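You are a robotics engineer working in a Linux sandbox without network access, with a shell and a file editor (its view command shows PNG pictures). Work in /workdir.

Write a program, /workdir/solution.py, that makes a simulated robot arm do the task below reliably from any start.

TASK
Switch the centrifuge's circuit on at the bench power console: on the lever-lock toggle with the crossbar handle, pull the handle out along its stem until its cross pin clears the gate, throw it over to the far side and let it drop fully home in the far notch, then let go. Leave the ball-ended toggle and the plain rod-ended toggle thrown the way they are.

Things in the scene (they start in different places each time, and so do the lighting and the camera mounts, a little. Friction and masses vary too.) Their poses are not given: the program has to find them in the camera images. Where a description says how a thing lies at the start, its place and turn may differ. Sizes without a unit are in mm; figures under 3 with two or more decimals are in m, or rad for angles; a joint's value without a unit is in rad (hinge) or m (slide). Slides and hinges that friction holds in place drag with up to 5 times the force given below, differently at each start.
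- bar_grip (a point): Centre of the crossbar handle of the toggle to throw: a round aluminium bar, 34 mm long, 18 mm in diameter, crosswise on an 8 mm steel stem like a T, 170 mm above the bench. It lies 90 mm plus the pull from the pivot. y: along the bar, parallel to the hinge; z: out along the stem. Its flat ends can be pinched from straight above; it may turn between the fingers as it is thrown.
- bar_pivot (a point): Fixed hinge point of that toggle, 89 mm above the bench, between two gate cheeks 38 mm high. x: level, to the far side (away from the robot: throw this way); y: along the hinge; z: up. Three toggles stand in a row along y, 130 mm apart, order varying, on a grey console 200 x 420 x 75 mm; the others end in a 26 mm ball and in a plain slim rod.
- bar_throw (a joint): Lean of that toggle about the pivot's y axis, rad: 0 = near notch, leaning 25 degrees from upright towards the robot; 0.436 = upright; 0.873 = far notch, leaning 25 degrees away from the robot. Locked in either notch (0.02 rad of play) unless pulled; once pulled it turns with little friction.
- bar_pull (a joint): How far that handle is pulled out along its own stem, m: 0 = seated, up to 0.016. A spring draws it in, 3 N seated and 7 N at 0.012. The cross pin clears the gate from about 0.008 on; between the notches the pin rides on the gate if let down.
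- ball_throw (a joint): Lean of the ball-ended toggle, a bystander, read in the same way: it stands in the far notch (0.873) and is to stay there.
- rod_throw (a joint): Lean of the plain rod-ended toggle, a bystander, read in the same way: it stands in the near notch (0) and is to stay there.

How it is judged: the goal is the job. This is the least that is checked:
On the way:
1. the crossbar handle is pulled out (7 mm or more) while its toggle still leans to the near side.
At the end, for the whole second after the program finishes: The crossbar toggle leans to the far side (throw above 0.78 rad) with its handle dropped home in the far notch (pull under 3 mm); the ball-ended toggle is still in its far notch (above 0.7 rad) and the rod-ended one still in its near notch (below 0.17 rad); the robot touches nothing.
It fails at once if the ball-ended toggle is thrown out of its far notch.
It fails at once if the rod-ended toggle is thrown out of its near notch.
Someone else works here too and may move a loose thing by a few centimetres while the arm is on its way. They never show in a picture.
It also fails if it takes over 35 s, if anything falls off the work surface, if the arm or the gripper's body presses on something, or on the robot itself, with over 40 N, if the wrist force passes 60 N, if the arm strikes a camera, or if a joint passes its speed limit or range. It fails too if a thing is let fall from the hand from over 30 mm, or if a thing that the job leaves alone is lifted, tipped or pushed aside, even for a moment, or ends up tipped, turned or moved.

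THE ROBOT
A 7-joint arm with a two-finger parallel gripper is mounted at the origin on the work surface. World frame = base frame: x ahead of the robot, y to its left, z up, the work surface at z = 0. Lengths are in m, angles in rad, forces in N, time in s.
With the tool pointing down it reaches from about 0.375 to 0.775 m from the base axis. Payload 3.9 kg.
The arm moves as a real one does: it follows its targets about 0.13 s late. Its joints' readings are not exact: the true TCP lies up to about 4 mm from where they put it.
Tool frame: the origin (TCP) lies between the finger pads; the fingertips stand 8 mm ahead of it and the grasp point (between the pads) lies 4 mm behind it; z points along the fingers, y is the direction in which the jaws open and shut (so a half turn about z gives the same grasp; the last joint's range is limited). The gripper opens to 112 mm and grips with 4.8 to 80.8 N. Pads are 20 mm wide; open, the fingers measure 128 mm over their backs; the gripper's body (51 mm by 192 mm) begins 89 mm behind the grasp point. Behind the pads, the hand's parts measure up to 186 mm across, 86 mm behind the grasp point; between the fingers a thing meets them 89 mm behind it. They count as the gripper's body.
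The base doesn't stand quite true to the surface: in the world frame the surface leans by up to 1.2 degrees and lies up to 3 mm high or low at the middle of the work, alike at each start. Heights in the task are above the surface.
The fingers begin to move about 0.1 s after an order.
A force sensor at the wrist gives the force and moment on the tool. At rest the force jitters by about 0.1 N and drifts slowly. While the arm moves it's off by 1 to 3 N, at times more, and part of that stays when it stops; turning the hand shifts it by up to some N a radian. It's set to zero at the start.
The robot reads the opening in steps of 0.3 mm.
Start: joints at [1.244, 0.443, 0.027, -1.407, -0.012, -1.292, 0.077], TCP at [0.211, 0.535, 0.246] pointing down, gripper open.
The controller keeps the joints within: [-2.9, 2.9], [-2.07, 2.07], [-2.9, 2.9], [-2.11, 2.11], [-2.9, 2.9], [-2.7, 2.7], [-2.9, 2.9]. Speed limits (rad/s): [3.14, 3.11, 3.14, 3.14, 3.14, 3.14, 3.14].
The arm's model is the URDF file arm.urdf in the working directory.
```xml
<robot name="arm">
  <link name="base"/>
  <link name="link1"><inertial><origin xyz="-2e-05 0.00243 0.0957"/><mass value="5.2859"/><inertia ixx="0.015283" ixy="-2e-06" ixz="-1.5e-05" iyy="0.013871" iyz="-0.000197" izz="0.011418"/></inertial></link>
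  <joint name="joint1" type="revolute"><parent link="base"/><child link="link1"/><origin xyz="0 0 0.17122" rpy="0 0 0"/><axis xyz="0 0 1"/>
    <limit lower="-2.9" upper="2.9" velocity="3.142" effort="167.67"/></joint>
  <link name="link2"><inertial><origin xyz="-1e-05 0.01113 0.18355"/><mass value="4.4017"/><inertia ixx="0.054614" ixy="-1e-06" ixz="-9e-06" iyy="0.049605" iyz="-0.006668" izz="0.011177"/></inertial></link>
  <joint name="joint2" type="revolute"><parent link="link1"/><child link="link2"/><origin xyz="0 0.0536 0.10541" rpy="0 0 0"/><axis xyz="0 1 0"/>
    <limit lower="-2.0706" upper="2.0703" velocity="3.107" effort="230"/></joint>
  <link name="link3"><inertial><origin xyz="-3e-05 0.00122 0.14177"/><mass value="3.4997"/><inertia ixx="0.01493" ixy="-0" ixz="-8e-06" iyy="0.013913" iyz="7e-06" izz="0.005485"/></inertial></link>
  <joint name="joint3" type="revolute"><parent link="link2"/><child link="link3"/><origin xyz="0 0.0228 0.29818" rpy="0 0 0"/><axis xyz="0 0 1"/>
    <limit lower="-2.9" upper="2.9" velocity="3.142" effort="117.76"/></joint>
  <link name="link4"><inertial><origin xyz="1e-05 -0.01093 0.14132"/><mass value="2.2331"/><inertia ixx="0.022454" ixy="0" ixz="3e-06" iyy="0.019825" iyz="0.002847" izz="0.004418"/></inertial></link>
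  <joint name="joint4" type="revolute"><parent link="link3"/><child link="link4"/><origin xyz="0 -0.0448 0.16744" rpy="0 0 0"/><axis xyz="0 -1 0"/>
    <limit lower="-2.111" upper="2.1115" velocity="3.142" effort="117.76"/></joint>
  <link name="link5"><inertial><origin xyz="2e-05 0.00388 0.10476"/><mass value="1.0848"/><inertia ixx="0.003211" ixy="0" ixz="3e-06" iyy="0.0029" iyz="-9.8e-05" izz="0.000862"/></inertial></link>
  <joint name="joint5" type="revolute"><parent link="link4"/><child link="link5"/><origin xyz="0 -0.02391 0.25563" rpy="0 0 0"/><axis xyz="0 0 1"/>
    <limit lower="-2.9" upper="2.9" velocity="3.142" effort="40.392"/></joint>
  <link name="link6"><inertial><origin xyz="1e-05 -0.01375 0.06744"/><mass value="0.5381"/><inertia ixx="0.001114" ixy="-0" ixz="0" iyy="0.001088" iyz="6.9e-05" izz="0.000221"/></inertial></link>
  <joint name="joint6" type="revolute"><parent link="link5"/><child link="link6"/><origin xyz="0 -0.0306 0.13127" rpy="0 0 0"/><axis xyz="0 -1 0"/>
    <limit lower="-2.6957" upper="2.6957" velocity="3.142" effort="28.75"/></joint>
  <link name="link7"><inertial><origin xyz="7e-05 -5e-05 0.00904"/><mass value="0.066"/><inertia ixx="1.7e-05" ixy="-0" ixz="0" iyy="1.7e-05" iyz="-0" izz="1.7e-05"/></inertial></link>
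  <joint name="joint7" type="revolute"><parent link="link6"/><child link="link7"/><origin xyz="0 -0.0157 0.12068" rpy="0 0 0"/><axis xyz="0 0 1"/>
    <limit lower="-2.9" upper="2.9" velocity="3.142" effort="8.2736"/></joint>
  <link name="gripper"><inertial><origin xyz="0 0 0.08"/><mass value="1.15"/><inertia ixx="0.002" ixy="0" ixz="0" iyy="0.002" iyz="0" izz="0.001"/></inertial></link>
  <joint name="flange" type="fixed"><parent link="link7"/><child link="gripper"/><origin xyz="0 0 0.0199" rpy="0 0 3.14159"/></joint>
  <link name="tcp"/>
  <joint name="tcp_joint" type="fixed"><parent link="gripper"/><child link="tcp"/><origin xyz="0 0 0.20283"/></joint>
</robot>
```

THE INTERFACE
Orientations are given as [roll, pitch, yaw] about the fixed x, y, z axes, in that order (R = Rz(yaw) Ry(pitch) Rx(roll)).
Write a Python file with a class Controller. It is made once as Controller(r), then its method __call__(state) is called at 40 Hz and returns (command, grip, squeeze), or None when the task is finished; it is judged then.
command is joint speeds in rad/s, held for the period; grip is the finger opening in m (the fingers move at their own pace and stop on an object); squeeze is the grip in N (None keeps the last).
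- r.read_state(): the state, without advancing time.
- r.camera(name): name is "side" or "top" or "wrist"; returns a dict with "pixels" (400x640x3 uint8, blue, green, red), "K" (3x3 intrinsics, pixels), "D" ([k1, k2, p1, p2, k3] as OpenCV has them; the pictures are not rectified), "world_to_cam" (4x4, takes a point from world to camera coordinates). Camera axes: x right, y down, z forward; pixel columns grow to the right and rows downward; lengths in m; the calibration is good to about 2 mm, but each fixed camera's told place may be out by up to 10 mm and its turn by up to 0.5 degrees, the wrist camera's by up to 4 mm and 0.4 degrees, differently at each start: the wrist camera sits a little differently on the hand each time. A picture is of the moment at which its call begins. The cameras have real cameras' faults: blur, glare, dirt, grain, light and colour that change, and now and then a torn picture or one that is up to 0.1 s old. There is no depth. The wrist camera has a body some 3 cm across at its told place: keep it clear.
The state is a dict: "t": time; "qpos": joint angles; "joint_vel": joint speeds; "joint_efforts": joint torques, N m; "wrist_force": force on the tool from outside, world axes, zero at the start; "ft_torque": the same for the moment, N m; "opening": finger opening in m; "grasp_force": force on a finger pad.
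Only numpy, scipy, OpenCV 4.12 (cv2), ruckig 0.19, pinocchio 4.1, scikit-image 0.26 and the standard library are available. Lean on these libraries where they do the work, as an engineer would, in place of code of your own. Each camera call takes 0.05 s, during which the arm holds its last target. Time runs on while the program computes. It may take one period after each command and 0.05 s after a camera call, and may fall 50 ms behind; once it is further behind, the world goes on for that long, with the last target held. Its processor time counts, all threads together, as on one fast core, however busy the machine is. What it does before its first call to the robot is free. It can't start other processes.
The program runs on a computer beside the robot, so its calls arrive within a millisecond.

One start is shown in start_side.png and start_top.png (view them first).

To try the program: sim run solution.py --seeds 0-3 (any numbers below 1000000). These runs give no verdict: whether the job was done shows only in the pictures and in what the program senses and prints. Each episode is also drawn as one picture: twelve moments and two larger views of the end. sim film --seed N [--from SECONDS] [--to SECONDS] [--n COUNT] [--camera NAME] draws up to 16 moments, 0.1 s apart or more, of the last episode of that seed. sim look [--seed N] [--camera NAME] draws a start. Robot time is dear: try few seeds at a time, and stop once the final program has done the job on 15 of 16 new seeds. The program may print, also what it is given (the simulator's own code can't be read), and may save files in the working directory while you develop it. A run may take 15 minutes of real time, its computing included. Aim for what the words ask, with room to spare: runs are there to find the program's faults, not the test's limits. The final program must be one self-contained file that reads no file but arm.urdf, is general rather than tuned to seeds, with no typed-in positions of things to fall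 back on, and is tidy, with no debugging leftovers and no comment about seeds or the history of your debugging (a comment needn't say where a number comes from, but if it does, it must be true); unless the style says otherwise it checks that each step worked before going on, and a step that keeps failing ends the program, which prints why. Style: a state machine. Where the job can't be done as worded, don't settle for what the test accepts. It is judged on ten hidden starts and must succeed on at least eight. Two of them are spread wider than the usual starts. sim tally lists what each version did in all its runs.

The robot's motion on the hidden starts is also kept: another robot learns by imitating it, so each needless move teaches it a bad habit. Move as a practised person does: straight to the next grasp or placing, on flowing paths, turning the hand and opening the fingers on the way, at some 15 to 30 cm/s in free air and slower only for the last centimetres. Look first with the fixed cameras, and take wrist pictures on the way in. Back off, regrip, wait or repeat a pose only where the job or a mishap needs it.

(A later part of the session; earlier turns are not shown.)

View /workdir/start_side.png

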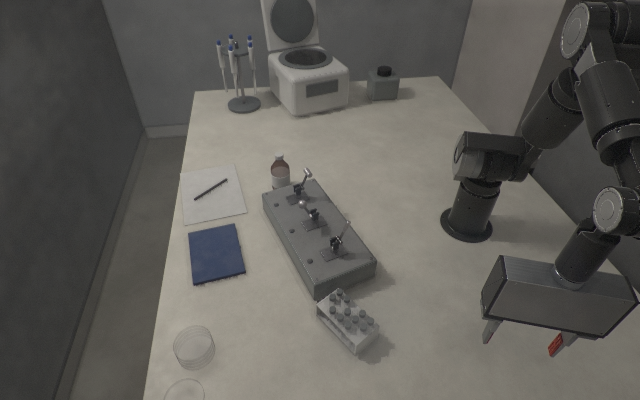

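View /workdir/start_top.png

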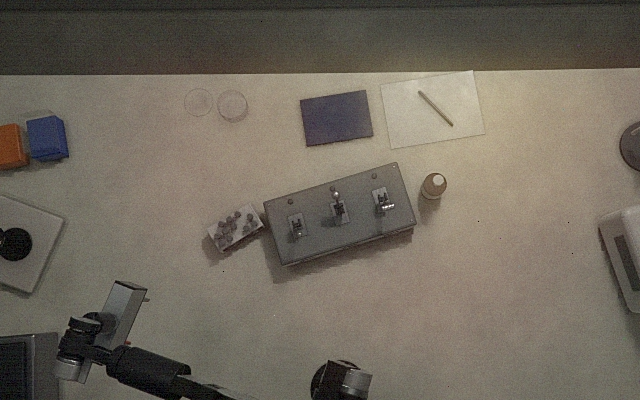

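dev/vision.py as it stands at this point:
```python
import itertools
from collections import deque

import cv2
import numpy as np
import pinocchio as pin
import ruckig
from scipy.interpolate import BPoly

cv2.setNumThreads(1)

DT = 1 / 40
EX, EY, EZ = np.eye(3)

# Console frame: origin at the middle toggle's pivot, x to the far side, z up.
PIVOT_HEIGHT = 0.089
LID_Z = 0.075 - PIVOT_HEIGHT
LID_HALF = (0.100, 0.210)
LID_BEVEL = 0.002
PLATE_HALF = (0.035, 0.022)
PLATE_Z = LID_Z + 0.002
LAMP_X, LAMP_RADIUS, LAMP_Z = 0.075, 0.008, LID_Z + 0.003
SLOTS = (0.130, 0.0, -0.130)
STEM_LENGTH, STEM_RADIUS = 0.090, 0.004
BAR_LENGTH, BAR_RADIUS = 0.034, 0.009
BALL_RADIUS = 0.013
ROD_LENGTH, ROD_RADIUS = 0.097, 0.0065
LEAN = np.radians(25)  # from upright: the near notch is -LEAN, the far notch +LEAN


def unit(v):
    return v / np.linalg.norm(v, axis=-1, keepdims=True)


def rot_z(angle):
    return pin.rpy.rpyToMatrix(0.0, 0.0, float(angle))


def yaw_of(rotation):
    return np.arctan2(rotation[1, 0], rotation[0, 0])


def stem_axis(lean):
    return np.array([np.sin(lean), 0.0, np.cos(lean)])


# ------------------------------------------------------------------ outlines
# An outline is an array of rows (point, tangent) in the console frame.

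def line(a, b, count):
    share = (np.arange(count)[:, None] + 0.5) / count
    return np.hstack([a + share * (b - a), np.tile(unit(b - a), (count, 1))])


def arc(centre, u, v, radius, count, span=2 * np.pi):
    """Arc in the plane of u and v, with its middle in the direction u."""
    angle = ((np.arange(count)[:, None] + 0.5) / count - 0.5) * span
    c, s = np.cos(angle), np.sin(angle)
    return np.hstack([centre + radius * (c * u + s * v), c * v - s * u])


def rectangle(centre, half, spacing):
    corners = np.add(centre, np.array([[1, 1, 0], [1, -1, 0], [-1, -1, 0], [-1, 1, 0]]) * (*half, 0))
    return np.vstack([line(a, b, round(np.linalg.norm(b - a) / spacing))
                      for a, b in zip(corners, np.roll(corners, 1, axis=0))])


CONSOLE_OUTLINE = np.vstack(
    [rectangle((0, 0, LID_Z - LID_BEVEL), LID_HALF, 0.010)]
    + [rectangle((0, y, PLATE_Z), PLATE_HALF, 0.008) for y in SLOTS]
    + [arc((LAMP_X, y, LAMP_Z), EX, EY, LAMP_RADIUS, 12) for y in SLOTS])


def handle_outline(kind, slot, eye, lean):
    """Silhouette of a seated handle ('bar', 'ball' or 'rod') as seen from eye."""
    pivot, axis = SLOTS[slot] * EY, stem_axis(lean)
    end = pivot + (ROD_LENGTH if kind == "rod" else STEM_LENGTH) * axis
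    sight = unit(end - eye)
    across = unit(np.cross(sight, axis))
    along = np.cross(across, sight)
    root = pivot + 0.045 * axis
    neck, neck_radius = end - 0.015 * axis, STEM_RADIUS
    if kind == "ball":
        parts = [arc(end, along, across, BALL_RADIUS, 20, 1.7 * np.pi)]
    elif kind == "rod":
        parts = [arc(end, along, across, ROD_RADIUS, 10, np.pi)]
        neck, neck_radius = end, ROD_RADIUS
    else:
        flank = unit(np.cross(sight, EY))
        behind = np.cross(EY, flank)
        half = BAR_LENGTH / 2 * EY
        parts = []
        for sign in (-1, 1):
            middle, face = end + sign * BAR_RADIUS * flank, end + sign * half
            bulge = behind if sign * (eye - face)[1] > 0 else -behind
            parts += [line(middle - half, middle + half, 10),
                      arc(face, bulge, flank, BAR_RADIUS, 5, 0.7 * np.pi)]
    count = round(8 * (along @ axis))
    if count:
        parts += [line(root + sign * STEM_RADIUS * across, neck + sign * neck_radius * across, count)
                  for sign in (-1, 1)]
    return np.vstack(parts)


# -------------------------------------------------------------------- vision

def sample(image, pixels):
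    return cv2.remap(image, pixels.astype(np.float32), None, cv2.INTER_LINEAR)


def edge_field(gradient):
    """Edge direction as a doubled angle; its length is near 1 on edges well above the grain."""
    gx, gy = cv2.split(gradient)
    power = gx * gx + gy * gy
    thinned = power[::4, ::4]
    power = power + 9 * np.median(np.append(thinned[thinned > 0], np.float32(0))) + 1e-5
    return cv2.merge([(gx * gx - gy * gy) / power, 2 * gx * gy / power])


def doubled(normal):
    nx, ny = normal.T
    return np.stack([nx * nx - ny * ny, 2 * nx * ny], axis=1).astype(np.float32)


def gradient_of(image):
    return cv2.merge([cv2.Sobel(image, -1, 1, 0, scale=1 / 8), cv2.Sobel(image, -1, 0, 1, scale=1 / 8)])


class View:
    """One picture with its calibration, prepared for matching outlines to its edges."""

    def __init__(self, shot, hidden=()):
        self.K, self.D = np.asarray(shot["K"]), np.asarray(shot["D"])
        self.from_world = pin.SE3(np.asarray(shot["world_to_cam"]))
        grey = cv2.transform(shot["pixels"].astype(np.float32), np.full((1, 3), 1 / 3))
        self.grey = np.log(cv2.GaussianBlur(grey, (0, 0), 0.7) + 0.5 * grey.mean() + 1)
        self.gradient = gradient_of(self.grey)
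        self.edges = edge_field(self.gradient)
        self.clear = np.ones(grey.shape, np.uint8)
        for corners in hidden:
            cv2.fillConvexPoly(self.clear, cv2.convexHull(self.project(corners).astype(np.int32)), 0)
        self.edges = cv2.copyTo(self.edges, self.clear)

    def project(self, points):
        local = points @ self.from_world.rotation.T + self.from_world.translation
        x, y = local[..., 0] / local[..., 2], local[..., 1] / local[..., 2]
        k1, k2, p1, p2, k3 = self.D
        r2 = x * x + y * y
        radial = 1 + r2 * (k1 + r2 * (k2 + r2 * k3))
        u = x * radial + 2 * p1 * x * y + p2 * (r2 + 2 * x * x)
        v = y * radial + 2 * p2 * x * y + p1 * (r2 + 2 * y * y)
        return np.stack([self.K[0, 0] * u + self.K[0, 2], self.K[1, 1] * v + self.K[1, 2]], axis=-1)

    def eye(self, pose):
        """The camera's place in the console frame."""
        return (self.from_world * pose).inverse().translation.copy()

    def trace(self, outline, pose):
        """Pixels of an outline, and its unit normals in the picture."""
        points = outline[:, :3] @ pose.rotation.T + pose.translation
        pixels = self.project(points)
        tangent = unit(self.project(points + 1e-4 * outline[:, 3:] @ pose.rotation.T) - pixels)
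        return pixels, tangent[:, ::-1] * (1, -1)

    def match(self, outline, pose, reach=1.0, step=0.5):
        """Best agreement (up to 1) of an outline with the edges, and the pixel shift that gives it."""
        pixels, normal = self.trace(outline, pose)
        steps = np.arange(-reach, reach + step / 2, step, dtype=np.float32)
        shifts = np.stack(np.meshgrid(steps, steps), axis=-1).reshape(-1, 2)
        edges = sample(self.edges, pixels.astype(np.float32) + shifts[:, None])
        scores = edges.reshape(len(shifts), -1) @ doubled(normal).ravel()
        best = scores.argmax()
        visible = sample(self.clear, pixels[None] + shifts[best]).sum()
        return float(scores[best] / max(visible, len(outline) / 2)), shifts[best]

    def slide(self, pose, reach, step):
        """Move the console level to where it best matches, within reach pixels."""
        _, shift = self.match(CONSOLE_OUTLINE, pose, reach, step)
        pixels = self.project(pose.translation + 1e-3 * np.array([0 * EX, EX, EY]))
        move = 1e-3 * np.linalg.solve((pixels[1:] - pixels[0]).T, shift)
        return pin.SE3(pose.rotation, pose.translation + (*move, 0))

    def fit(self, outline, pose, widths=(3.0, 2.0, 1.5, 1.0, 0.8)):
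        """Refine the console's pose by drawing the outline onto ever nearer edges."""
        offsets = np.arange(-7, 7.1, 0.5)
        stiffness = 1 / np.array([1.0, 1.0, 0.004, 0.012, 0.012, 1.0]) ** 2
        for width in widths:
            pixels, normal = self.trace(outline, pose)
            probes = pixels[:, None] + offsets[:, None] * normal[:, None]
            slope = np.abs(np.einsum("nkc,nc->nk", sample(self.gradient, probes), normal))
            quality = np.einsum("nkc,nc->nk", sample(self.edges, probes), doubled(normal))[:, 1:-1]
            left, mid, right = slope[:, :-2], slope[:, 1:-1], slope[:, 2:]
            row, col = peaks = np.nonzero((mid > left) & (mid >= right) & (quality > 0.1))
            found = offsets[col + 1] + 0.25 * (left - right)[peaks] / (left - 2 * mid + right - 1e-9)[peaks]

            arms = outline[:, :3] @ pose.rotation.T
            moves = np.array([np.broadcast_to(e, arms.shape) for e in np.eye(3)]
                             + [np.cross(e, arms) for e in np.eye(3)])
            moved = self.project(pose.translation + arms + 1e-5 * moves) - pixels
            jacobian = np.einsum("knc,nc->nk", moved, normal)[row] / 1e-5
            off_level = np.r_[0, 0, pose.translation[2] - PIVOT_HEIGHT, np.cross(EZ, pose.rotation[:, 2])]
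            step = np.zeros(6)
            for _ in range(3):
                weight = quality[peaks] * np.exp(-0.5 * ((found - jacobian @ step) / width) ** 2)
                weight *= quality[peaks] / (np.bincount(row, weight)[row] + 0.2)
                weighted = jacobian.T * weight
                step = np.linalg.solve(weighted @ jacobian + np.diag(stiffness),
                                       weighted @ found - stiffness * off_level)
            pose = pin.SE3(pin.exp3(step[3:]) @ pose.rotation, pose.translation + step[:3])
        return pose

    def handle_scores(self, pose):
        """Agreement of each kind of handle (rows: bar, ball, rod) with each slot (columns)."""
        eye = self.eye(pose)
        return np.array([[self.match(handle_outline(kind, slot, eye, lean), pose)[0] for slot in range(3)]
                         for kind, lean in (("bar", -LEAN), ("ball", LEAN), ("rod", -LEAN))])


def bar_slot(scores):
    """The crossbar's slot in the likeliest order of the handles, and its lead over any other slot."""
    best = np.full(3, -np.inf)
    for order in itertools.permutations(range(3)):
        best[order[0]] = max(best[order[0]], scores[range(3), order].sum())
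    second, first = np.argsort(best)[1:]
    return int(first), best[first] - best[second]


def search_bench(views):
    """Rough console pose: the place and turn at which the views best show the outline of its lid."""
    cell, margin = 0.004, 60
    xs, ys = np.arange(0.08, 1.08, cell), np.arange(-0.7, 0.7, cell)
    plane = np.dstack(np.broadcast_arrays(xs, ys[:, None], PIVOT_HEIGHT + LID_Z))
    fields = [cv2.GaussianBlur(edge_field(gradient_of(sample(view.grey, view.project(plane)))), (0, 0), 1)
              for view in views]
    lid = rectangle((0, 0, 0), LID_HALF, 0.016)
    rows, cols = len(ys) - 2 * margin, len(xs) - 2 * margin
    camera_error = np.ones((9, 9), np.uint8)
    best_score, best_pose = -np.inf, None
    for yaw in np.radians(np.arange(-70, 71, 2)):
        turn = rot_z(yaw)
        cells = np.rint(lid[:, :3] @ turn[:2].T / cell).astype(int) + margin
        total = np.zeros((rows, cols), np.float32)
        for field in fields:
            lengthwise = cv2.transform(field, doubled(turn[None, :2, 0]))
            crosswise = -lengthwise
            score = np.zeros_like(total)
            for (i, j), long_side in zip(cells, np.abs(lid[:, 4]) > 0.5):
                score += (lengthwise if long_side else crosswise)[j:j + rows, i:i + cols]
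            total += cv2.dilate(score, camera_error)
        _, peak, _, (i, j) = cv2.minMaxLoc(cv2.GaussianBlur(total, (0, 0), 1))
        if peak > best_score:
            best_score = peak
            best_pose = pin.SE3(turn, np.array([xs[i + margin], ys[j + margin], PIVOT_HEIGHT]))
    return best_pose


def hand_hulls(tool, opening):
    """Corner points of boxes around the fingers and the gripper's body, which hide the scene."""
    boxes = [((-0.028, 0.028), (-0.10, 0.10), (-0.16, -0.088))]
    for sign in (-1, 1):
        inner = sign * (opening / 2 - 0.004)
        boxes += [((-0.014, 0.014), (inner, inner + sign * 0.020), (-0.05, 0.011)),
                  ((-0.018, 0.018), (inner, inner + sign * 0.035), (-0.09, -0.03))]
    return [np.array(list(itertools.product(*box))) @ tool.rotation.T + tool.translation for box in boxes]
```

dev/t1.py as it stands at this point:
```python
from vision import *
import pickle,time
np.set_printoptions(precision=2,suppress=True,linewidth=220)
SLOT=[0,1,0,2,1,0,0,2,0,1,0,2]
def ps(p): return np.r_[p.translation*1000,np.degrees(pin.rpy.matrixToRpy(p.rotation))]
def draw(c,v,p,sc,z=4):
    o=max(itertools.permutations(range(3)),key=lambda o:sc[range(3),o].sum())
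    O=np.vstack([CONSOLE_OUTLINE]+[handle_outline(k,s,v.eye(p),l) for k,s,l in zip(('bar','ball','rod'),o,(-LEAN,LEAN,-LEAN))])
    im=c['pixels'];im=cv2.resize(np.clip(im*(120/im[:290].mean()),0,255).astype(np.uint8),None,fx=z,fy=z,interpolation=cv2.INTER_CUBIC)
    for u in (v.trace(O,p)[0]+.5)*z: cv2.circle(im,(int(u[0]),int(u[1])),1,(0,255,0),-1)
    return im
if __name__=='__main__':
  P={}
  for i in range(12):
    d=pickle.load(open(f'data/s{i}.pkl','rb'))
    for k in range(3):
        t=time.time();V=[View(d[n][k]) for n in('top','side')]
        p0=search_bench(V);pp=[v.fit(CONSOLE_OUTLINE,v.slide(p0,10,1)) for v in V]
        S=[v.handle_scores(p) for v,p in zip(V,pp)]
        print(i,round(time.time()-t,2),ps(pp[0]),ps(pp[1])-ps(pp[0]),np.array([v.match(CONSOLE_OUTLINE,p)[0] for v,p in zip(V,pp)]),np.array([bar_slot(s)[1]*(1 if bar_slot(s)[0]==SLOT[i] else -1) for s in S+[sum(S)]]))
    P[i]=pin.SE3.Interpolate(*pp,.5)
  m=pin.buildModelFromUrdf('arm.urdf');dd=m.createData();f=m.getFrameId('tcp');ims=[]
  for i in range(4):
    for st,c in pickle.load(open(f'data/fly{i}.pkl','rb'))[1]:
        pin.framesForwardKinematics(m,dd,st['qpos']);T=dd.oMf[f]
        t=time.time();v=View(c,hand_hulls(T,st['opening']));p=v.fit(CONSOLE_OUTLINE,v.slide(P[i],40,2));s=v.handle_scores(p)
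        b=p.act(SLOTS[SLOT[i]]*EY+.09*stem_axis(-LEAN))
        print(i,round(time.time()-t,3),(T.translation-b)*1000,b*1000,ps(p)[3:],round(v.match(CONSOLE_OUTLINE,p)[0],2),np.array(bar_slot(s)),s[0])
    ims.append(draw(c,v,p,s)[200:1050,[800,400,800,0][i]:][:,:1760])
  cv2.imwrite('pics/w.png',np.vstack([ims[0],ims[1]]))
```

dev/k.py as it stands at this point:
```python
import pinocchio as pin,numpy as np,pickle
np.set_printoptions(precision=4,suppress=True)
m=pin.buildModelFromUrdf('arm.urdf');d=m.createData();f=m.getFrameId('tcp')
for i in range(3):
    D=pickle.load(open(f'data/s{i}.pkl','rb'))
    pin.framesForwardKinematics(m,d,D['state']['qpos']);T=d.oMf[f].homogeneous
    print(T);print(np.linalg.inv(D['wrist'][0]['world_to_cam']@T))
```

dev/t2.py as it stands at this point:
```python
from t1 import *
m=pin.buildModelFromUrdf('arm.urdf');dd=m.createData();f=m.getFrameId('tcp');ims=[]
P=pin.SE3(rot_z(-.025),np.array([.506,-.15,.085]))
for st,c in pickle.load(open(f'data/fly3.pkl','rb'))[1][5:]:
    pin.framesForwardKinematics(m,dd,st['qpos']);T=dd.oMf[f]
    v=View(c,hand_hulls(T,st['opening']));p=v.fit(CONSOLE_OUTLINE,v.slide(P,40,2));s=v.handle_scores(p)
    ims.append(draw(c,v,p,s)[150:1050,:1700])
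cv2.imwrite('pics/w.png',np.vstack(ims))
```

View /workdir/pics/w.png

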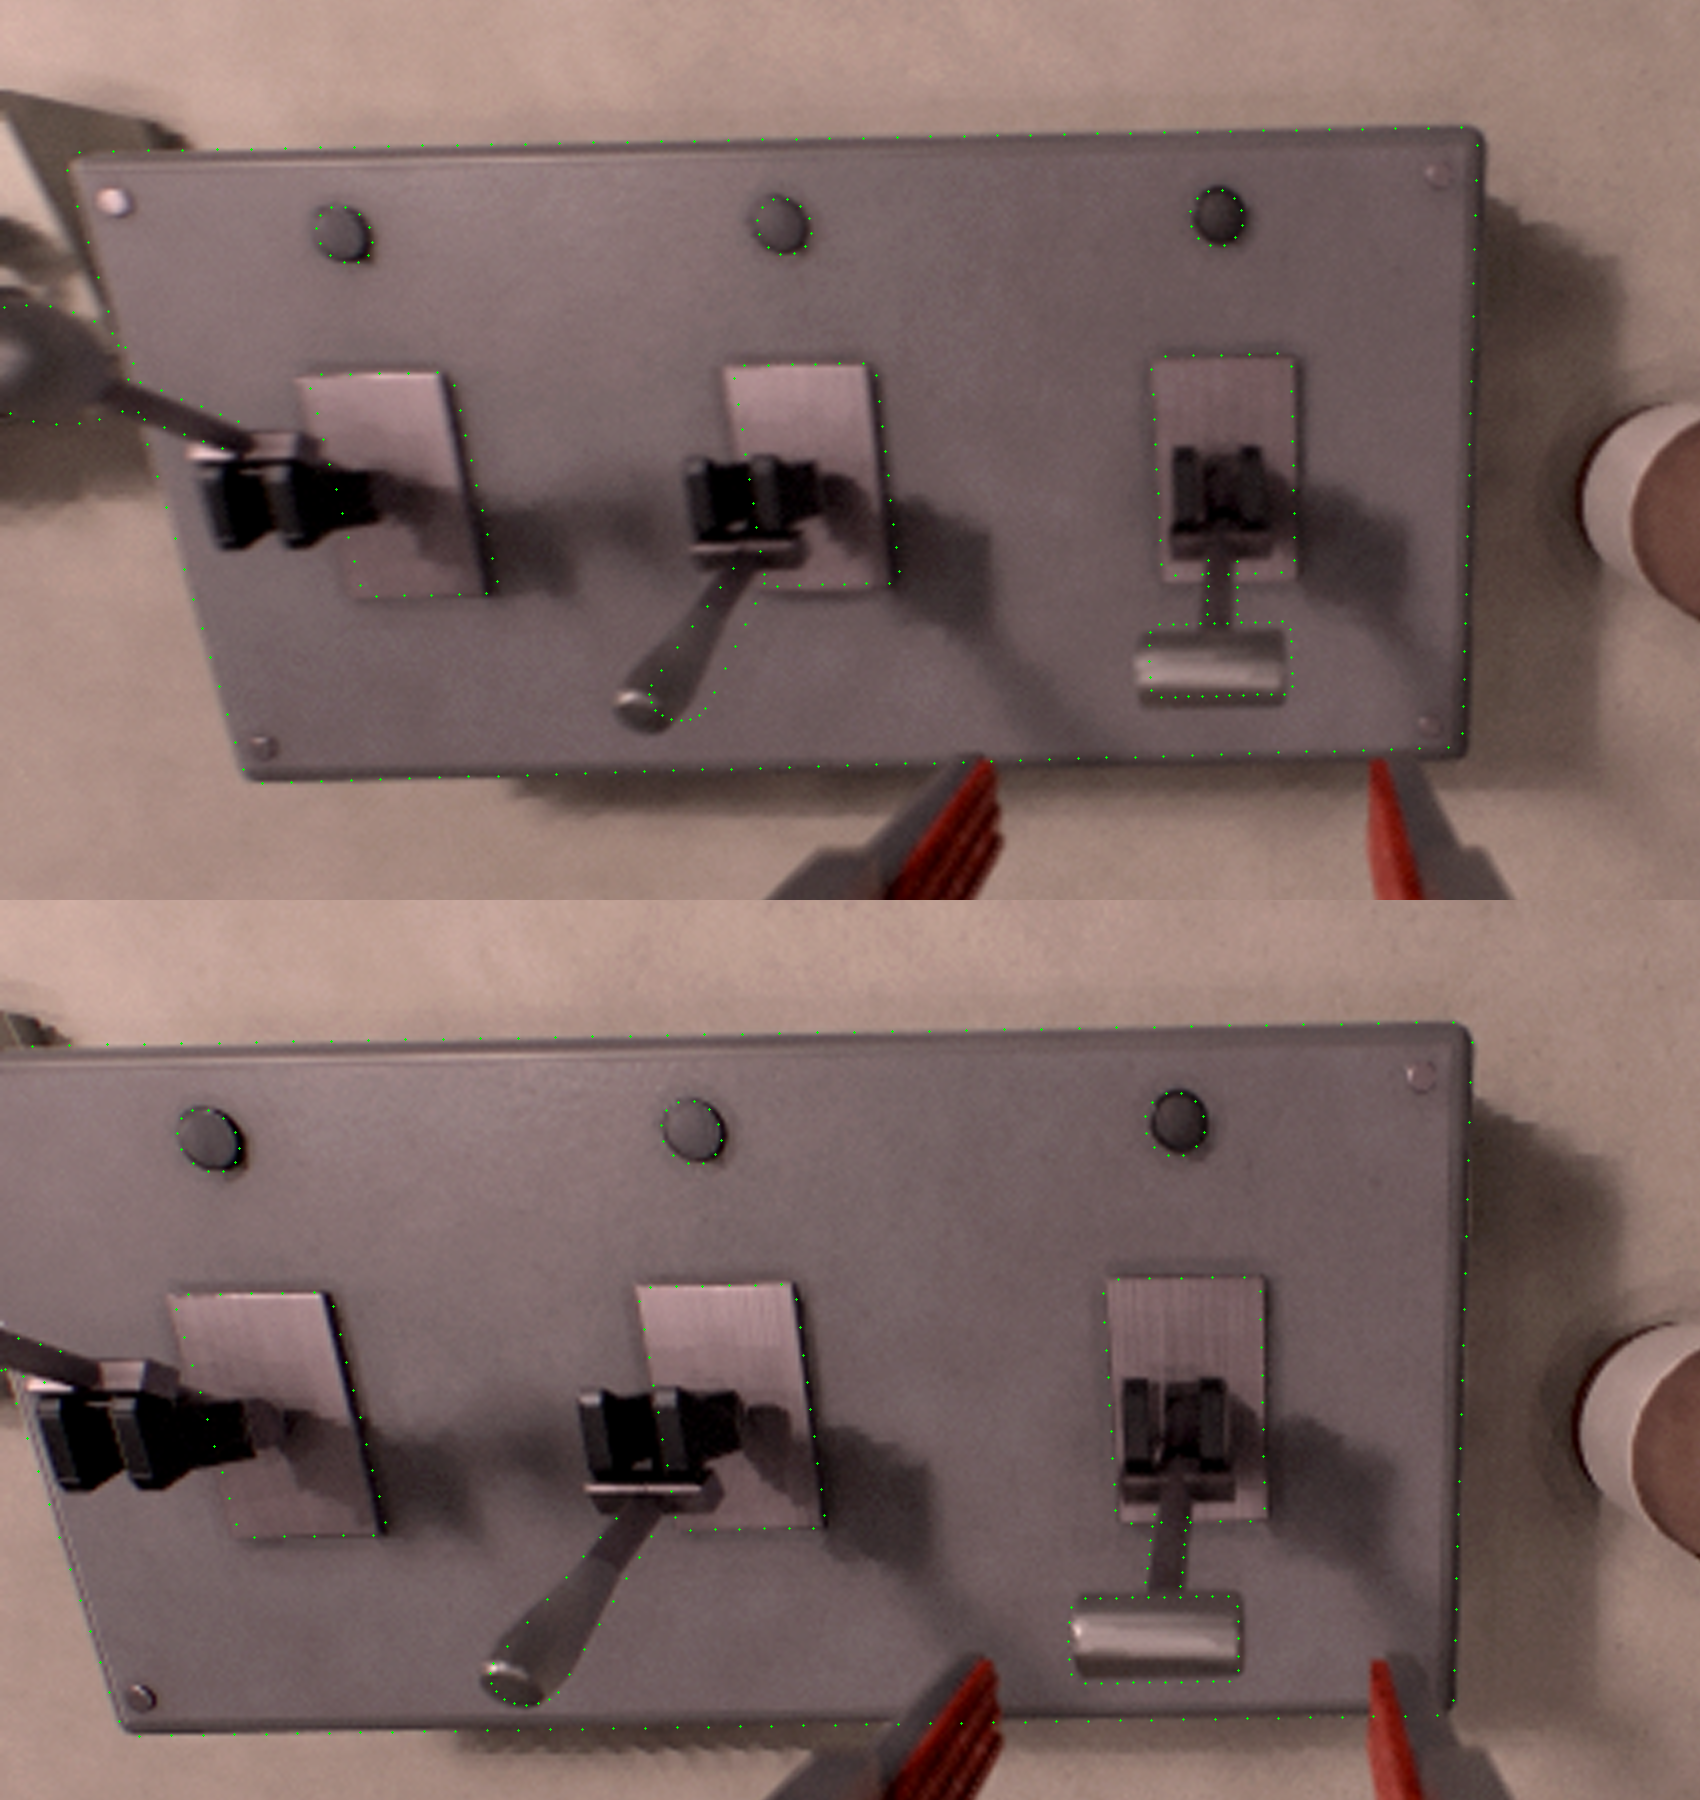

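```bash
cd /workdir; python3 - <<'E'
s=open('dev/vision.py').read()
a=s.index('CONSOLE_OUTLINE = ');b=s.index('def handle_outline')
s=s[:a]+'''LID_DETAILS = np.vstack(
    [rectangle((0, y, PLATE_Z), PLATE_HALF, 0.008) for y in SLOTS]
    + [arc((LAMP_X, y, LAMP_Z), EX, EY, LAMP_RADIUS, 12) for y in SLOTS]
    + [arc((x * SCREW_X, y * SCREW_Y, LID_Z), EX, EY, SCREW_RADIUS, 8) for x in (-1, 1) for y in (-1, 1)])
RIM_AXIS = rectangle((0, 0, LID_Z - RIM_RADIUS), np.subtract(LID_HALF, RIM_RADIUS), 0.010)


def console_outline(eye):
    """The lid's plates, lamps and screws, and its rounded rim as seen from eye."""
    rim = RIM_AXIS.copy()
    outward = np.cross(EZ, rim[:, 3:])
    sight = eye - rim[:, :3]
    beyond = np.sum(sight * outward, axis=1)
    rise = np.where(beyond > 0.1 * sight[:, 2], np.pi / 4, np.arctan2(-beyond, sight[:, 2]))[:, None]
    rim[:, :3] += RIM_RADIUS * (np.cos(rise) * outward + np.sin(rise) * EZ)
    return np.vstack([rim, LID_DETAILS])


'''+s[b:]
s=s.replace('LID_BEVEL = 0.002','RIM_RADIUS = 0.005').replace('SLOTS = (','SCREW_X, SCREW_Y, SCREW_RADIUS = 0.086, 0.196, 0.004\nSLOTS = (')
s=s.replace('self.match(CONSOLE_OUTLINE','self.match(console_outline(self.eye(pose))')
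s=s.replace('''
            arms = outline''','''            trust = quality[peaks] * mid[peaks] / slope.max(axis=1)[row]

            arms = outline''')
s=s.replace('weight = quality[peaks] * np.exp','weight = trust * np.exp')
s=s.replace('widths=(3.0, 2.0, 1.5, 1.0, 0.8)','widths=(4.0, 2.5, 1.5, 1.0)')
open('dev/vision.py','w').write(s)
s=open('dev/t1.py').read()
s=s.replace('[CONSOLE_OUTLINE]','[console_outline(v.eye(p))]').replace('v.fit(CONSOLE_OUTLINE,v.slide(p0','v.fit(console_outline(v.eye(p0)),v.slide(p0').replace('v.match(CONSOLE_OUTLINE','v.match(console_outline(v.eye(p))')
s=s.replace("p=v.fit(CONSOLE_OUTLINE,v.slide(P[i],40,2));s=v.handle_scores(p)","p=v.slide(P[i],40,2);p=v.fit(console_outline(v.eye(p)),p);s=v.handle_scores(p)")
open('dev/t1.py','w').write(s)
E
cat > dev/t3.py <<'E'
# residuals per feature group on the sharp pictures
from t1 import *
import vision as Vn
from scipy.optimize import least_squares
m=pin.buildModelFromUrdf('arm.urdf');dd=m.createData();f=m.getFrameId('tcp');VS=[]
for i in range(4):
    cams,pics,_=pickle.load(open(f'data/fly{i}.pkl','rb'));p0=search_bench([View(c) for c in cams])
    for st,c in pics[6:]:
        pin.framesForwardKinematics(m,dd,st['qpos']);v=View(c,hand_hulls(dd.oMf[f],st['opening']))
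        p=v.slide(p0,40,2);p=v.fit(console_outline(v.eye(p)),p);VS.append((v,p,SLOT[i]))
x0=np.array([5,35,22,2,75,8,3,86,196,4.])
def outl(x,eye,slot):
    r,px,py,pz,lx,lr,lz,sx,sy,sr=x/1000
    n=lambda c,h,k:np.vstack([line(a,b,kk) for a,b,kk in zip(C:=np.add(c,np.array([[1,1,0],[1,-1,0],[-1,-1,0],[-1,1,0]])*(*h,0)),np.roll(C,1,0),k*2)])
    Vn.LID_DETAILS=np.vstack([n((0,y,LID_Z+pz),(px,py),[9,5]) for y in SLOTS]+[arc((lx,y,LID_Z+lz),EX,EY,lr,12) for y in SLOTS]+[arc((a*sx,b*sy,LID_Z),EX,EY,sr,8) for a in(-1,1) for b in(-1,1)])
    Vn.RIM_RADIUS=r;Vn.RIM_AXIS=n((0,0,LID_Z-r),np.subtract(LID_HALF,r),[19,41])
    return np.vstack([Vn.console_outline(eye),handle_outline('bar',slot,eye,-LEAN)])
z=np.r_[x0,np.zeros(6*len(VS))]
def pix(z):
    return [v.trace(outl(z[:10],v.eye(p),s),p*pin.exp6(z[10+6*k:16+6*k]*1e-3)) for k,(v,p,s) in enumerate(VS)]
for it in range(6):
    tg=[]
    for (v,_,_),(u,n) in zip(VS,pix(z)):
        o=np.arange(-2,2.01,.1);sl=np.abs(np.einsum('nkc,nc->nk',cv2.remap(v.gradient,(u[:,None]+o[:,None]*n[:,None]).astype(np.float32),None,cv2.INTER_CUBIC),n));j=sl.argmax(1);t=u+o[j,None]*n
        q=(sample(v.edges,t[None])[0]*doubled(n)).sum(1);tg.append((t,n,(q>.5)&(j>0)&(j<40)))
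    r=least_squares(lambda z:np.concatenate([((u-t)*n).sum(1)[w] for (u,_),(t,n,w) in zip(pix(z),tg)]),z,loss='cauchy',f_scale=.3);z=r.x
    print(z[:10],np.median(abs(r.fun)))
print(z[10:].reshape(-1,6))
for L in (.092,.095,.097,.099,.101,.103):
    Vn.ROD_LENGTH=L;o=[]
    for R in(.0055,.0065,.0075):
        Vn.ROD_RADIUS=R;o.append(np.mean([v.handle_scores(p*pin.exp6(z[10+6*k:16+6*k]*1e-3))[2].max() for k,(v,p,s) in enumerate(VS)]))
    print(L,np.array(o))
E
python3 dev/t3.py; python3 dev/t1.py | tail -28
```

```text
0 0.038 [-160.12  181.43   71.87] [509.32 201.23 199.21] [ 1.3   0.7  15.74] 0.46 [0.   0.21] [ 0.34 -0.03  0.  ]
0 0.061 [-113.82  127.74   76.97] [512.61 193.58 198.63] [ 1.32 -0.4  15.71] 0.46 [0.   0.19] [0.32 0.01 0.  ]
0 0.052 [-69.92  78.9   73.43] [515.38 190.22 201.87] [ 2.31 -0.74 15.57] 0.41 [0.   0.23] [0.18 0.03 0.32]
0 0.024 [-40.63  45.57  70.7 ] [521.46 183.68 197.85] [ 2.6   0.92 15.32] 0.5 [0.  0.4] [0.3  0.03 0.22]
0 0.022 [-19.3   20.45  64.68] [523.8  182.67 192.85] [ 1.93  1.49 15.18] 0.51 [0.   0.63] [0.41 0.01 0.34]
0 0.02 [-0.08  7.18 49.44] [523.09 179.45 189.43] [ 1.83  0.55 16.22] 0.48 [0.   0.39] [0.44 0.01 0.12]
0 0.021 [ 2.42 -4.25 12.6 ] [521.64 186.81 193.03] [ 1.35  0.83 15.73] 0.46 [0.   0.31] [0.3  0.22 0.33]
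1 0.02 [-129.31  221.98   75.97] [441.06 120.   195.23] [ 0.2   1.45 31.28] 0.3 [2.   0.18] [0.04 0.28 0.15]
1 0.02 [-107.67  170.5    79.77] [457.79  97.75 194.54] [ 2.53  3.34 31.17] 0.41 [1.   0.28] [ 0.09  0.3  -0.09]
1 0.018 [-72.41 113.52  86.13] [456.87  88.73 189.1 ] [ 2.56  2.49 30.62] 0.43 [1.   0.52] [ 0.07  0.3  -0.01]
1 0.02 [-45.63  62.38  81.01] [454.31  88.21 187.11] [ 1.51  1.5  30.73] 0.43 [1.   0.01] [0.13 0.24 0.03]
1 0.018 [-26.86  29.69  70.98] [453.67  88.55 186.54] [ 0.96  1.28 30.7 ] 0.44 [1.   0.38] [ 0.17  0.3  -0.03]
1 0.021 [-12.44   8.6   51.49] [453.34  88.34 186.27] [ 0.7   1.12 30.91] 0.47 [1.   0.38] [ 0.02  0.32 -0.02]
1 0.02 [-12.     0.64  20.72] [454.23  91.09 184.85] [ 0.14  0.79 30.74] 0.41 [1.   0.42] [ 0.04  0.42 -0.  ]
2 0.021 [-117.64  180.78   77.15] [430.77 205.34 193.65] [1.49 0.87 7.77] 0.39 [0.   0.25] [0.34 0.27 0.  ]
2 0.019 [-76.87 127.76  73.35] [429.42 200.67 200.56] [ 2.01 -0.5   7.7 ] 0.38 [0.   0.04] [0.1  0.17 0.  ]
2 0.017 [-47.02  85.52  71.66] [435.01 191.82 203.26] [3.02 0.43 7.87] 0.42 [0.   0.23] [0.17 0.02 0.19]
2 0.016 [-24.55  47.78  69.57] [439.64 190.18 199.11] [2.42 1.64 6.8 ] 0.47 [0.   0.49] [0.29 0.2  0.12]
2 0.017 [-6.44 24.35 60.46] [439.13 187.83 196.4 ] [2.31 0.53 7.94] 0.45 [0.   0.36] [ 0.48 -0.01  0.04]
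2 0.019 [ 3.82  8.11 42.87] [440.37 187.02 193.89] [2.07 0.65 7.82] 0.45 [0.  0.4] [0.55 0.08 0.01]
2 0.018 [ 3.68  1.8  13.7 ] [443.06 189.61 191.89] [1.58 2.04 6.57] 0.46 [0.   0.48] [ 0.46  0.2  -0.02]
3 0.022 [-142.01  427.51   80.54] [ 463.44 -238.95  190.17] [ 0.51 -0.16 -0.71] 0.39 [0.   0.11] [0.32 0.24 0.  ]
3 0.019 [-101.07  312.15   82.1 ] [ 463.83 -262.18  192.44] [ 0.95 -0.67 -0.98] 0.36 [2.   0.19] [0.08 0.05 0.54]
3 0.017 [-67.9  203.85  83.12] [ 468.51 -274.38  190.85] [ 1.09 -0.6  -0.89] 0.42 [1.   0.17] [0.09 0.2  0.06]
3 0.017 [-45.18  96.77  73.58] [ 472.92 -263.8   195.51] [-1.31  0.93 -0.71] 0.4 [2.   0.42] [-0.09  0.13  0.42]
3 0.018 [-26.29  40.99  63.42] [ 472.39 -268.64  195.88] [-1.39  0.23 -0.67] 0.44 [2.   0.58] [-0.07  0.11  0.29]
3 0.018 [-14.78   4.7   43.85] [ 474.4  -270.34  193.48] [-1.2   0.92 -0.61] 0.49 [2.   0.57] [-0.03  0.09  0.65]
3 0.019 [-14.96  -4.19  14.54] [ 478.8  -270.65  191.09] [-1.32  3.02 -0.51] 0.57 [2.   0.32] [-0.04  0.07  0.36]
  File "/workdir/dev/t3.py", line 14
    n=lambda c,h,k:np.vstack([line(a,b,kk) for a,b,kk in zip(C:=np.add(c,np.array([[1,1,0],[1,-1,0],[-1,-1,0],[-1,1,0]])*(*h,0)),np.roll(C,1,0),k*2)])
                                                             ^^^^^^^^^^^^^^^^^^^^^^^^^^^^^^^^^^^^^^^^^^^^^^^^^^^^^^^^^^^^^^^^^^^
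SyntaxError: assignment expression cannot be used in a comprehension iterable expression
```

```bash
cd /workdir; python3 - <<'E'
s=open('dev/t3.py').read()
a=s.index('    n=lambda');b=s.index('    Vn.LID_DETAILS')
s=s[:a]+'''    def n(c,h,k):
        C=np.add(c,np.array([[1,1,0],[1,-1,0],[-1,-1,0],[-1,1,0]])*(*h,0))
        return np.vstack([line(a,b,kk) for a,b,kk in zip(C,np.roll(C,-1,0),k*2)])
'''+s[b:].replace('[19,41]','[41,19]').replace('[9,5]','[5,9]')
open('dev/t3.py','w').write(s)
E
grep -n "np.roll" dev/vision.py; cd dev; python3 -c "
from vision import *
print(RIM_AXIS[::20]);print(console_outline(np.array([0,0,.3]))[:120:20])"
```

```text
66:                      for a, b in zip(corners, np.roll(corners, 1, axis=0))])
[[ 0.09   0.205 -0.019 -1.     0.     0.   ]
 [ 0.095 -0.19  -0.019  0.     1.     0.   ]
 [ 0.095  0.01  -0.019  0.     1.     0.   ]
 [-0.09  -0.205 -0.019  1.     0.     0.   ]
 [-0.095  0.19  -0.019  0.    -1.     0.   ]
 [-0.095 -0.01  -0.019  0.    -1.     0.   ]]
[[ 0.09        0.20146447 -0.01546447 -1.          0.          0.        ]
 [ 0.09146447 -0.19       -0.01546447  0.          1.          0.        ]
 [ 0.09146447  0.01       -0.01546447  0.          1.          0.        ]
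 [-0.09       -0.20146447 -0.01546447  1.          0.          0.        ]
 [-0.09146447  0.19       -0.01546447  0.         -1.          0.        ]
 [-0.09146447 -0.01       -0.01546447  0.         -1.          0.        ]]
```

```bash
cd /workdir; sed -i 's/np.roll(corners, 1, axis=0)/np.roll(corners, -1, axis=0)/' dev/vision.py; python3 dev/t3.py; python3 dev/t1.py | tail -28
```

```text
[  6.37  34.23  21.54   3.66  75.     8.34   3.02  85.3  196.29   3.53] 0.19336232197239364
[  5.77  34.2   21.56   4.03  75.     8.35   3.43  85.43 196.59   3.53] 0.20403840851269964
[  5.79  34.2   21.56   4.01  74.98   8.36   3.49  85.44 196.54   3.54] 0.20262930348239122
[  5.77  34.2   21.56   4.02  75.01   8.35   3.44  85.45 196.55   3.52] 0.20401355917497477
[  5.73  34.19  21.56   4.04  74.99   8.36   3.46  85.44 196.55   3.53] 0.20073803456334574
[  5.79  34.19  21.56   4.02  75.     8.34   3.54  85.45 196.56   3.53] 0.20179315689502136
[[ 0.38  0.2   0.2  -0.19  5.43  0.1 ]
 [ 0.42 -0.16  0.06  1.03  7.98 -0.46]
 [ 0.41  0.12 -0.32 -2.82  8.72 -0.77]
 [ 0.32 -1.37  1.38 -4.1  11.56 -0.49]]
0.092 [0.52 0.53 0.53]
0.095 [0.45 0.52 0.59]
0.097 [0.4  0.63 0.7 ]
0.099 [0.62 0.72 0.67]
0.101 [0.62 0.67 0.52]
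0.103 [0.5  0.48 0.43]
0 0.032 [-171.68  198.84  104.83] [520.87 183.82 166.24] [ 0.58  0.64 15.86] 0.51 [0.   0.14] [0.4  0.11 0.  ]
0 0.021 [-123.27  139.69  105.92] [522.06 181.63 169.69] [ 0.47  1.15 15.81] 0.46 [0.   0.15] [0.31 0.01 0.  ]
0 0.02 [-74.89  88.43 104.4 ] [520.34 180.69 170.9 ] [ 0.61  0.15 15.61] 0.55 [0.   0.33] [0.28 0.08 0.08]
0 0.021 [-41.07  50.53  96.27] [521.9  178.71 172.28] [ 0.79  0.6  15.67] 0.72 [0.   0.85] [ 0.66 -0.03  0.31]
0 0.02 [-16.54  24.58  85.61] [521.04 178.54 171.92] [ 0.65  0.48 15.8 ] 0.69 [0.   0.72] [0.66 0.03 0.38]
0 0.019 [ 2.1   8.29 66.57] [520.91 178.34 172.29] [ 0.64  0.45 15.79] 0.76 [0.   0.93] [ 0.76 -0.02  0.35]
0 0.02 [ 3.05  4.58 33.41] [521.01 177.98 172.23] [ 0.63  0.46 15.78] 0.74 [0.   0.94] [0.81 0.   0.34]
1 0.026 [-141.38  253.6   102.35] [453.13  88.38 168.84] [ 1.15  0.82 31.56] 0.38 [1.   0.48] [0.19 0.67 0.03]
1 0.021 [-103.76  182.66  106.37] [453.87  85.6  167.93] [ 1.15  0.68 31.32] 0.47 [1.   0.45] [0.11 0.51 0.13]
1 0.02 [-68.98 115.32 106.09] [453.44  86.94 169.14] [ 0.97  0.76 31.23] 0.57 [1.   0.63] [ 0.04  0.54 -0.02]
1 0.017 [-43.87  62.8   95.98] [452.54  87.79 172.15] [ 0.69  0.37 31.2 ] 0.66 [1.   0.84] [ 0.09  0.51 -0.04]
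1 0.018 [-25.62  30.5   84.38] [452.43  87.75 173.15] [ 0.74  0.31 31.21] 0.76 [1.   0.89] [ 0.17  0.61 -0.04]
1 0.017 [-11.3    9.22  64.32] [452.21  87.72 173.44] [ 0.7   0.31 31.23] 0.75 [1.   0.96] [0.25 0.69 0.05]
1 0.017 [-9.86  4.06 31.96] [452.09  87.68 173.6 ] [ 0.62  0.27 31.22] 0.74 [1.  1.2] [ 0.21  0.79 -0.01]
2 0.021 [-108.13  158.27   82.74] [421.26 227.84 188.06] [1.53 0.18 7.4 ] 0.38 [2.   0.06] [-0.02 -0.03  0.  ]
2 0.018 [-78.98 132.86 102.62] [431.53 195.56 171.29] [-0.56 -0.2   7.36] 0.5 [0.   0.09] [0.11 0.06 0.03]
2 0.018 [-46.63  88.6  102.37] [434.63 188.74 172.55] [0.25 0.54 7.56] 0.55 [0.   0.58] [0.39 0.07 0.15]
2 0.021 [-20.17  51.06  95.45] [435.26 186.9  173.23] [0.34 0.63 7.64] 0.69 [0.   0.91] [ 0.46  0.27 -0.04]
2 0.018 [-2.55 25.04 84.05] [435.24 187.14 172.81] [0.2  0.59 7.66] 0.73 [0. 1.] [ 0.64  0.2  -0.08]
2 0.02 [ 9.28  7.92 64.38] [434.91 187.2  172.37] [0.13 0.41 7.65] 0.73 [0.   0.83] [ 0.68  0.13 -0.07]
2 0.019 [11.83  4.3  33.04] [434.91 187.11 172.55] [0.15 0.45 7.63] 0.75 [0.   0.99] [ 0.72  0.19 -0.04]
3 0.021 [-156.33  457.1   111.51] [ 477.76 -268.54  159.2 ] [ 0.98  1.41 -0.32] 0.43 [1.   0.09] [0.26 0.19 0.  ]
3 0.018 [-106.99  323.95  113.12] [ 469.75 -273.97  161.42] [ 0.35 -0.61 -1.23] 0.47 [1.   0.01] [0.28 0.32 0.48]
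3 0.018 [-68.39 199.62 110.76] [ 469.   -270.15  163.21] [ 0.66 -1.11 -1.17] 0.51 [2.   0.13] [0.01 0.18 0.34]
3 0.02 [-42.   103.79 102.41] [ 469.74 -270.82  166.68] [ 1.11 -0.47 -0.9 ] 0.57 [2.   0.84] [0.1  0.11 0.41]
3 0.019 [-23.17  40.32  91.98] [ 469.27 -267.97  167.32] [ 1.12 -0.4  -0.88] 0.63 [2.   0.85] [-0.07  0.13  0.42]
3 0.02 [-9.9   3.27 69.19] [ 469.51 -268.92  168.15] [ 1.1   0.09 -0.92] 0.66 [2.   0.76] [-0.04  0.18  0.72]
3 0.018 [-5.1  -7.33 33.19] [ 468.94 -267.51  172.43] [ 0.44  0.24 -1.05] 0.71 [2.  1.1] [-0.03  0.23  0.76]
```

```bash
cd /workdir; python3 - <<'E'
s=open('dev/vision.py').read()
s=s.replace('(0.035, 0.022)','(0.0344, 0.0216)').replace('PLATE_Z = LID_Z + 0.002','PLATE_Z = LID_Z + 0.0035').replace('0.075, 0.008, LID_Z + 0.003','0.075, 0.0083, LID_Z + 0.003').replace('0.086, 0.196, 0.004','0.0855, 0.1965, 0.0035').replace('0.097, 0.0065','0.099, 0.0065')
open('dev/vision.py','w').write(s)
E
cat > dev/t4.py <<'E'
from t1 import *
from scipy.optimize import minimize
m=pin.buildModelFromUrdf('arm.urdf');dd=m.createData();f=m.getFrameId('tcp')
L=[]
for i in range(12):
    d=pickle.load(open(f'data/s{i}.pkl','rb'));L.append((d['state'],d['wrist'][0]))
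for i in range(4): L.append(pickle.load(open(f'data/fly{i}.pkl','rb'))[1][6])
Z=3;PP=[]
for st,c in L:
    pin.framesForwardKinematics(m,dd,st['qpos']);T=dd.oMf[f].copy()
    b,g,r=cv2.split(cv2.GaussianBlur(c['pixels'].astype(np.float32),(0,0),.7));red=(r-g)/(r+g+8)
    PP.append((View(c),T,st['opening'],red))
def go(x,show=False):
    w0,w1,th,z0,z1,g=np.array(x)/1000;out=[];ims=[]
    for v,T,op,red in PP:
        tot=0;each=[]
        for s in(-1,1):
            P=np.array([[a*w,s*(op/2+y),z] for a in(-1,1) for y in(g,th) for w,z in((w0,z0),(w1,z1))])
            u=v.project(P@T.rotation.T+T.translation);lo=np.floor(u.min(0)).astype(int)-4;hi=np.ceil(u.max(0)).astype(int)+4
            t=np.zeros((hi-lo)[::-1]*Z,np.uint8);H=cv2.convexHull(np.rint(((u-lo+.5)*Z-.5)*16).astype(np.int32));cv2.fillConvexPoly(t,H,255,cv2.LINE_8,4)
            im=cv2.resize(red[lo[1]-9:hi[1]+9,lo[0]-9:hi[0]+9],None,fx=Z,fy=Z)
            sc=cv2.matchTemplate(im,t.astype(np.float32),cv2.TM_CCOEFF_NORMED);tot=tot+sc/2
            l=np.array(cv2.minMaxLoc(sc)[3]);each+=list(l/Z-9)
            if show:
                im=cv2.cvtColor(cv2.normalize(im,None,0,255,cv2.NORM_MINMAX).astype(np.uint8),cv2.COLOR_GRAY2BGR);cv2.polylines(im,[H+(l*16).astype(np.int32)],True,(0,255,0),1,8,4);ims.append(cv2.resize(im,(220,300)))
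        _,p,_,l=cv2.minMaxLoc(tot);out.append([p,l[0]/Z-9,l[1]/Z-9]+each)
    if show: cv2.imwrite('pics/w.png',np.vstack([np.hstack(ims[i:i+8]) for i in range(0,32,8)]))
    return np.array(out)
x0=np.array([9,9,3,6,-45,0.])
def cost(x): o=go(x);return -o[:,0].mean()+.01*o[:12,2].mean()**2
r=minimize(cost,x0,method='Nelder-Mead',options=dict(initial_simplex=np.vstack([x0,x0+np.diag([1,1,1,2,3,.5])]),maxfev=150));print(r.x);o=go(r.x,True);print(o,o[:12].mean(0))
E
python3 dev/t4.py
```

View /workdir/pics/w.png

```text
[  8.63   8.52   3.39   6.03 -46.02   0.43]
[[ 0.92  2.    2.33  1.33  3.33  2.    2.33]
 [ 0.9  -3.33  1.67 -4.    2.33 -3.33  1.33]
 [ 0.94  1.67  2.67  2.67  1.67  1.33  2.67]
 [ 0.86  0.67 -1.67 -0.33 -0.33 -2.   -7.33]
 [ 0.89  0.67 -2.67  2.67 -4.67 -0.33 -4.33]
 [ 0.8   1.67 -6.    1.67 -6.    1.67 -6.  ]
 [ 0.91  2.33  0.    0.67  1.67  3.33  1.67]
 [ 0.93 -0.67 -0.67 -1.   -0.33 -0.67 -0.67]
 [ 0.93 -1.33  0.67 -1.33  0.33 -1.    1.33]
 [ 0.93  3.   -1.    2.33 -0.33  3.   -1.  ]
 [ 0.9  -3.33  2.33 -1.67  1.   -4.    0.67]
 [ 0.87  2.33  3.33  4.33  1.67  1.67  2.33]
 [ 0.88  2.    2.67  1.67  3.    2.33  2.67]
 [ 0.91 -3.33  1.   -3.33  1.   -3.33  1.  ]
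 [ 0.91  1.67  2.    2.33  1.33  1.    0.67]
 [ 0.91  0.33 -1.33 -0.33 -1.    1.    0.  ]] [ 0.9   0.47  0.08  0.61  0.03  0.14 -0.58]
```

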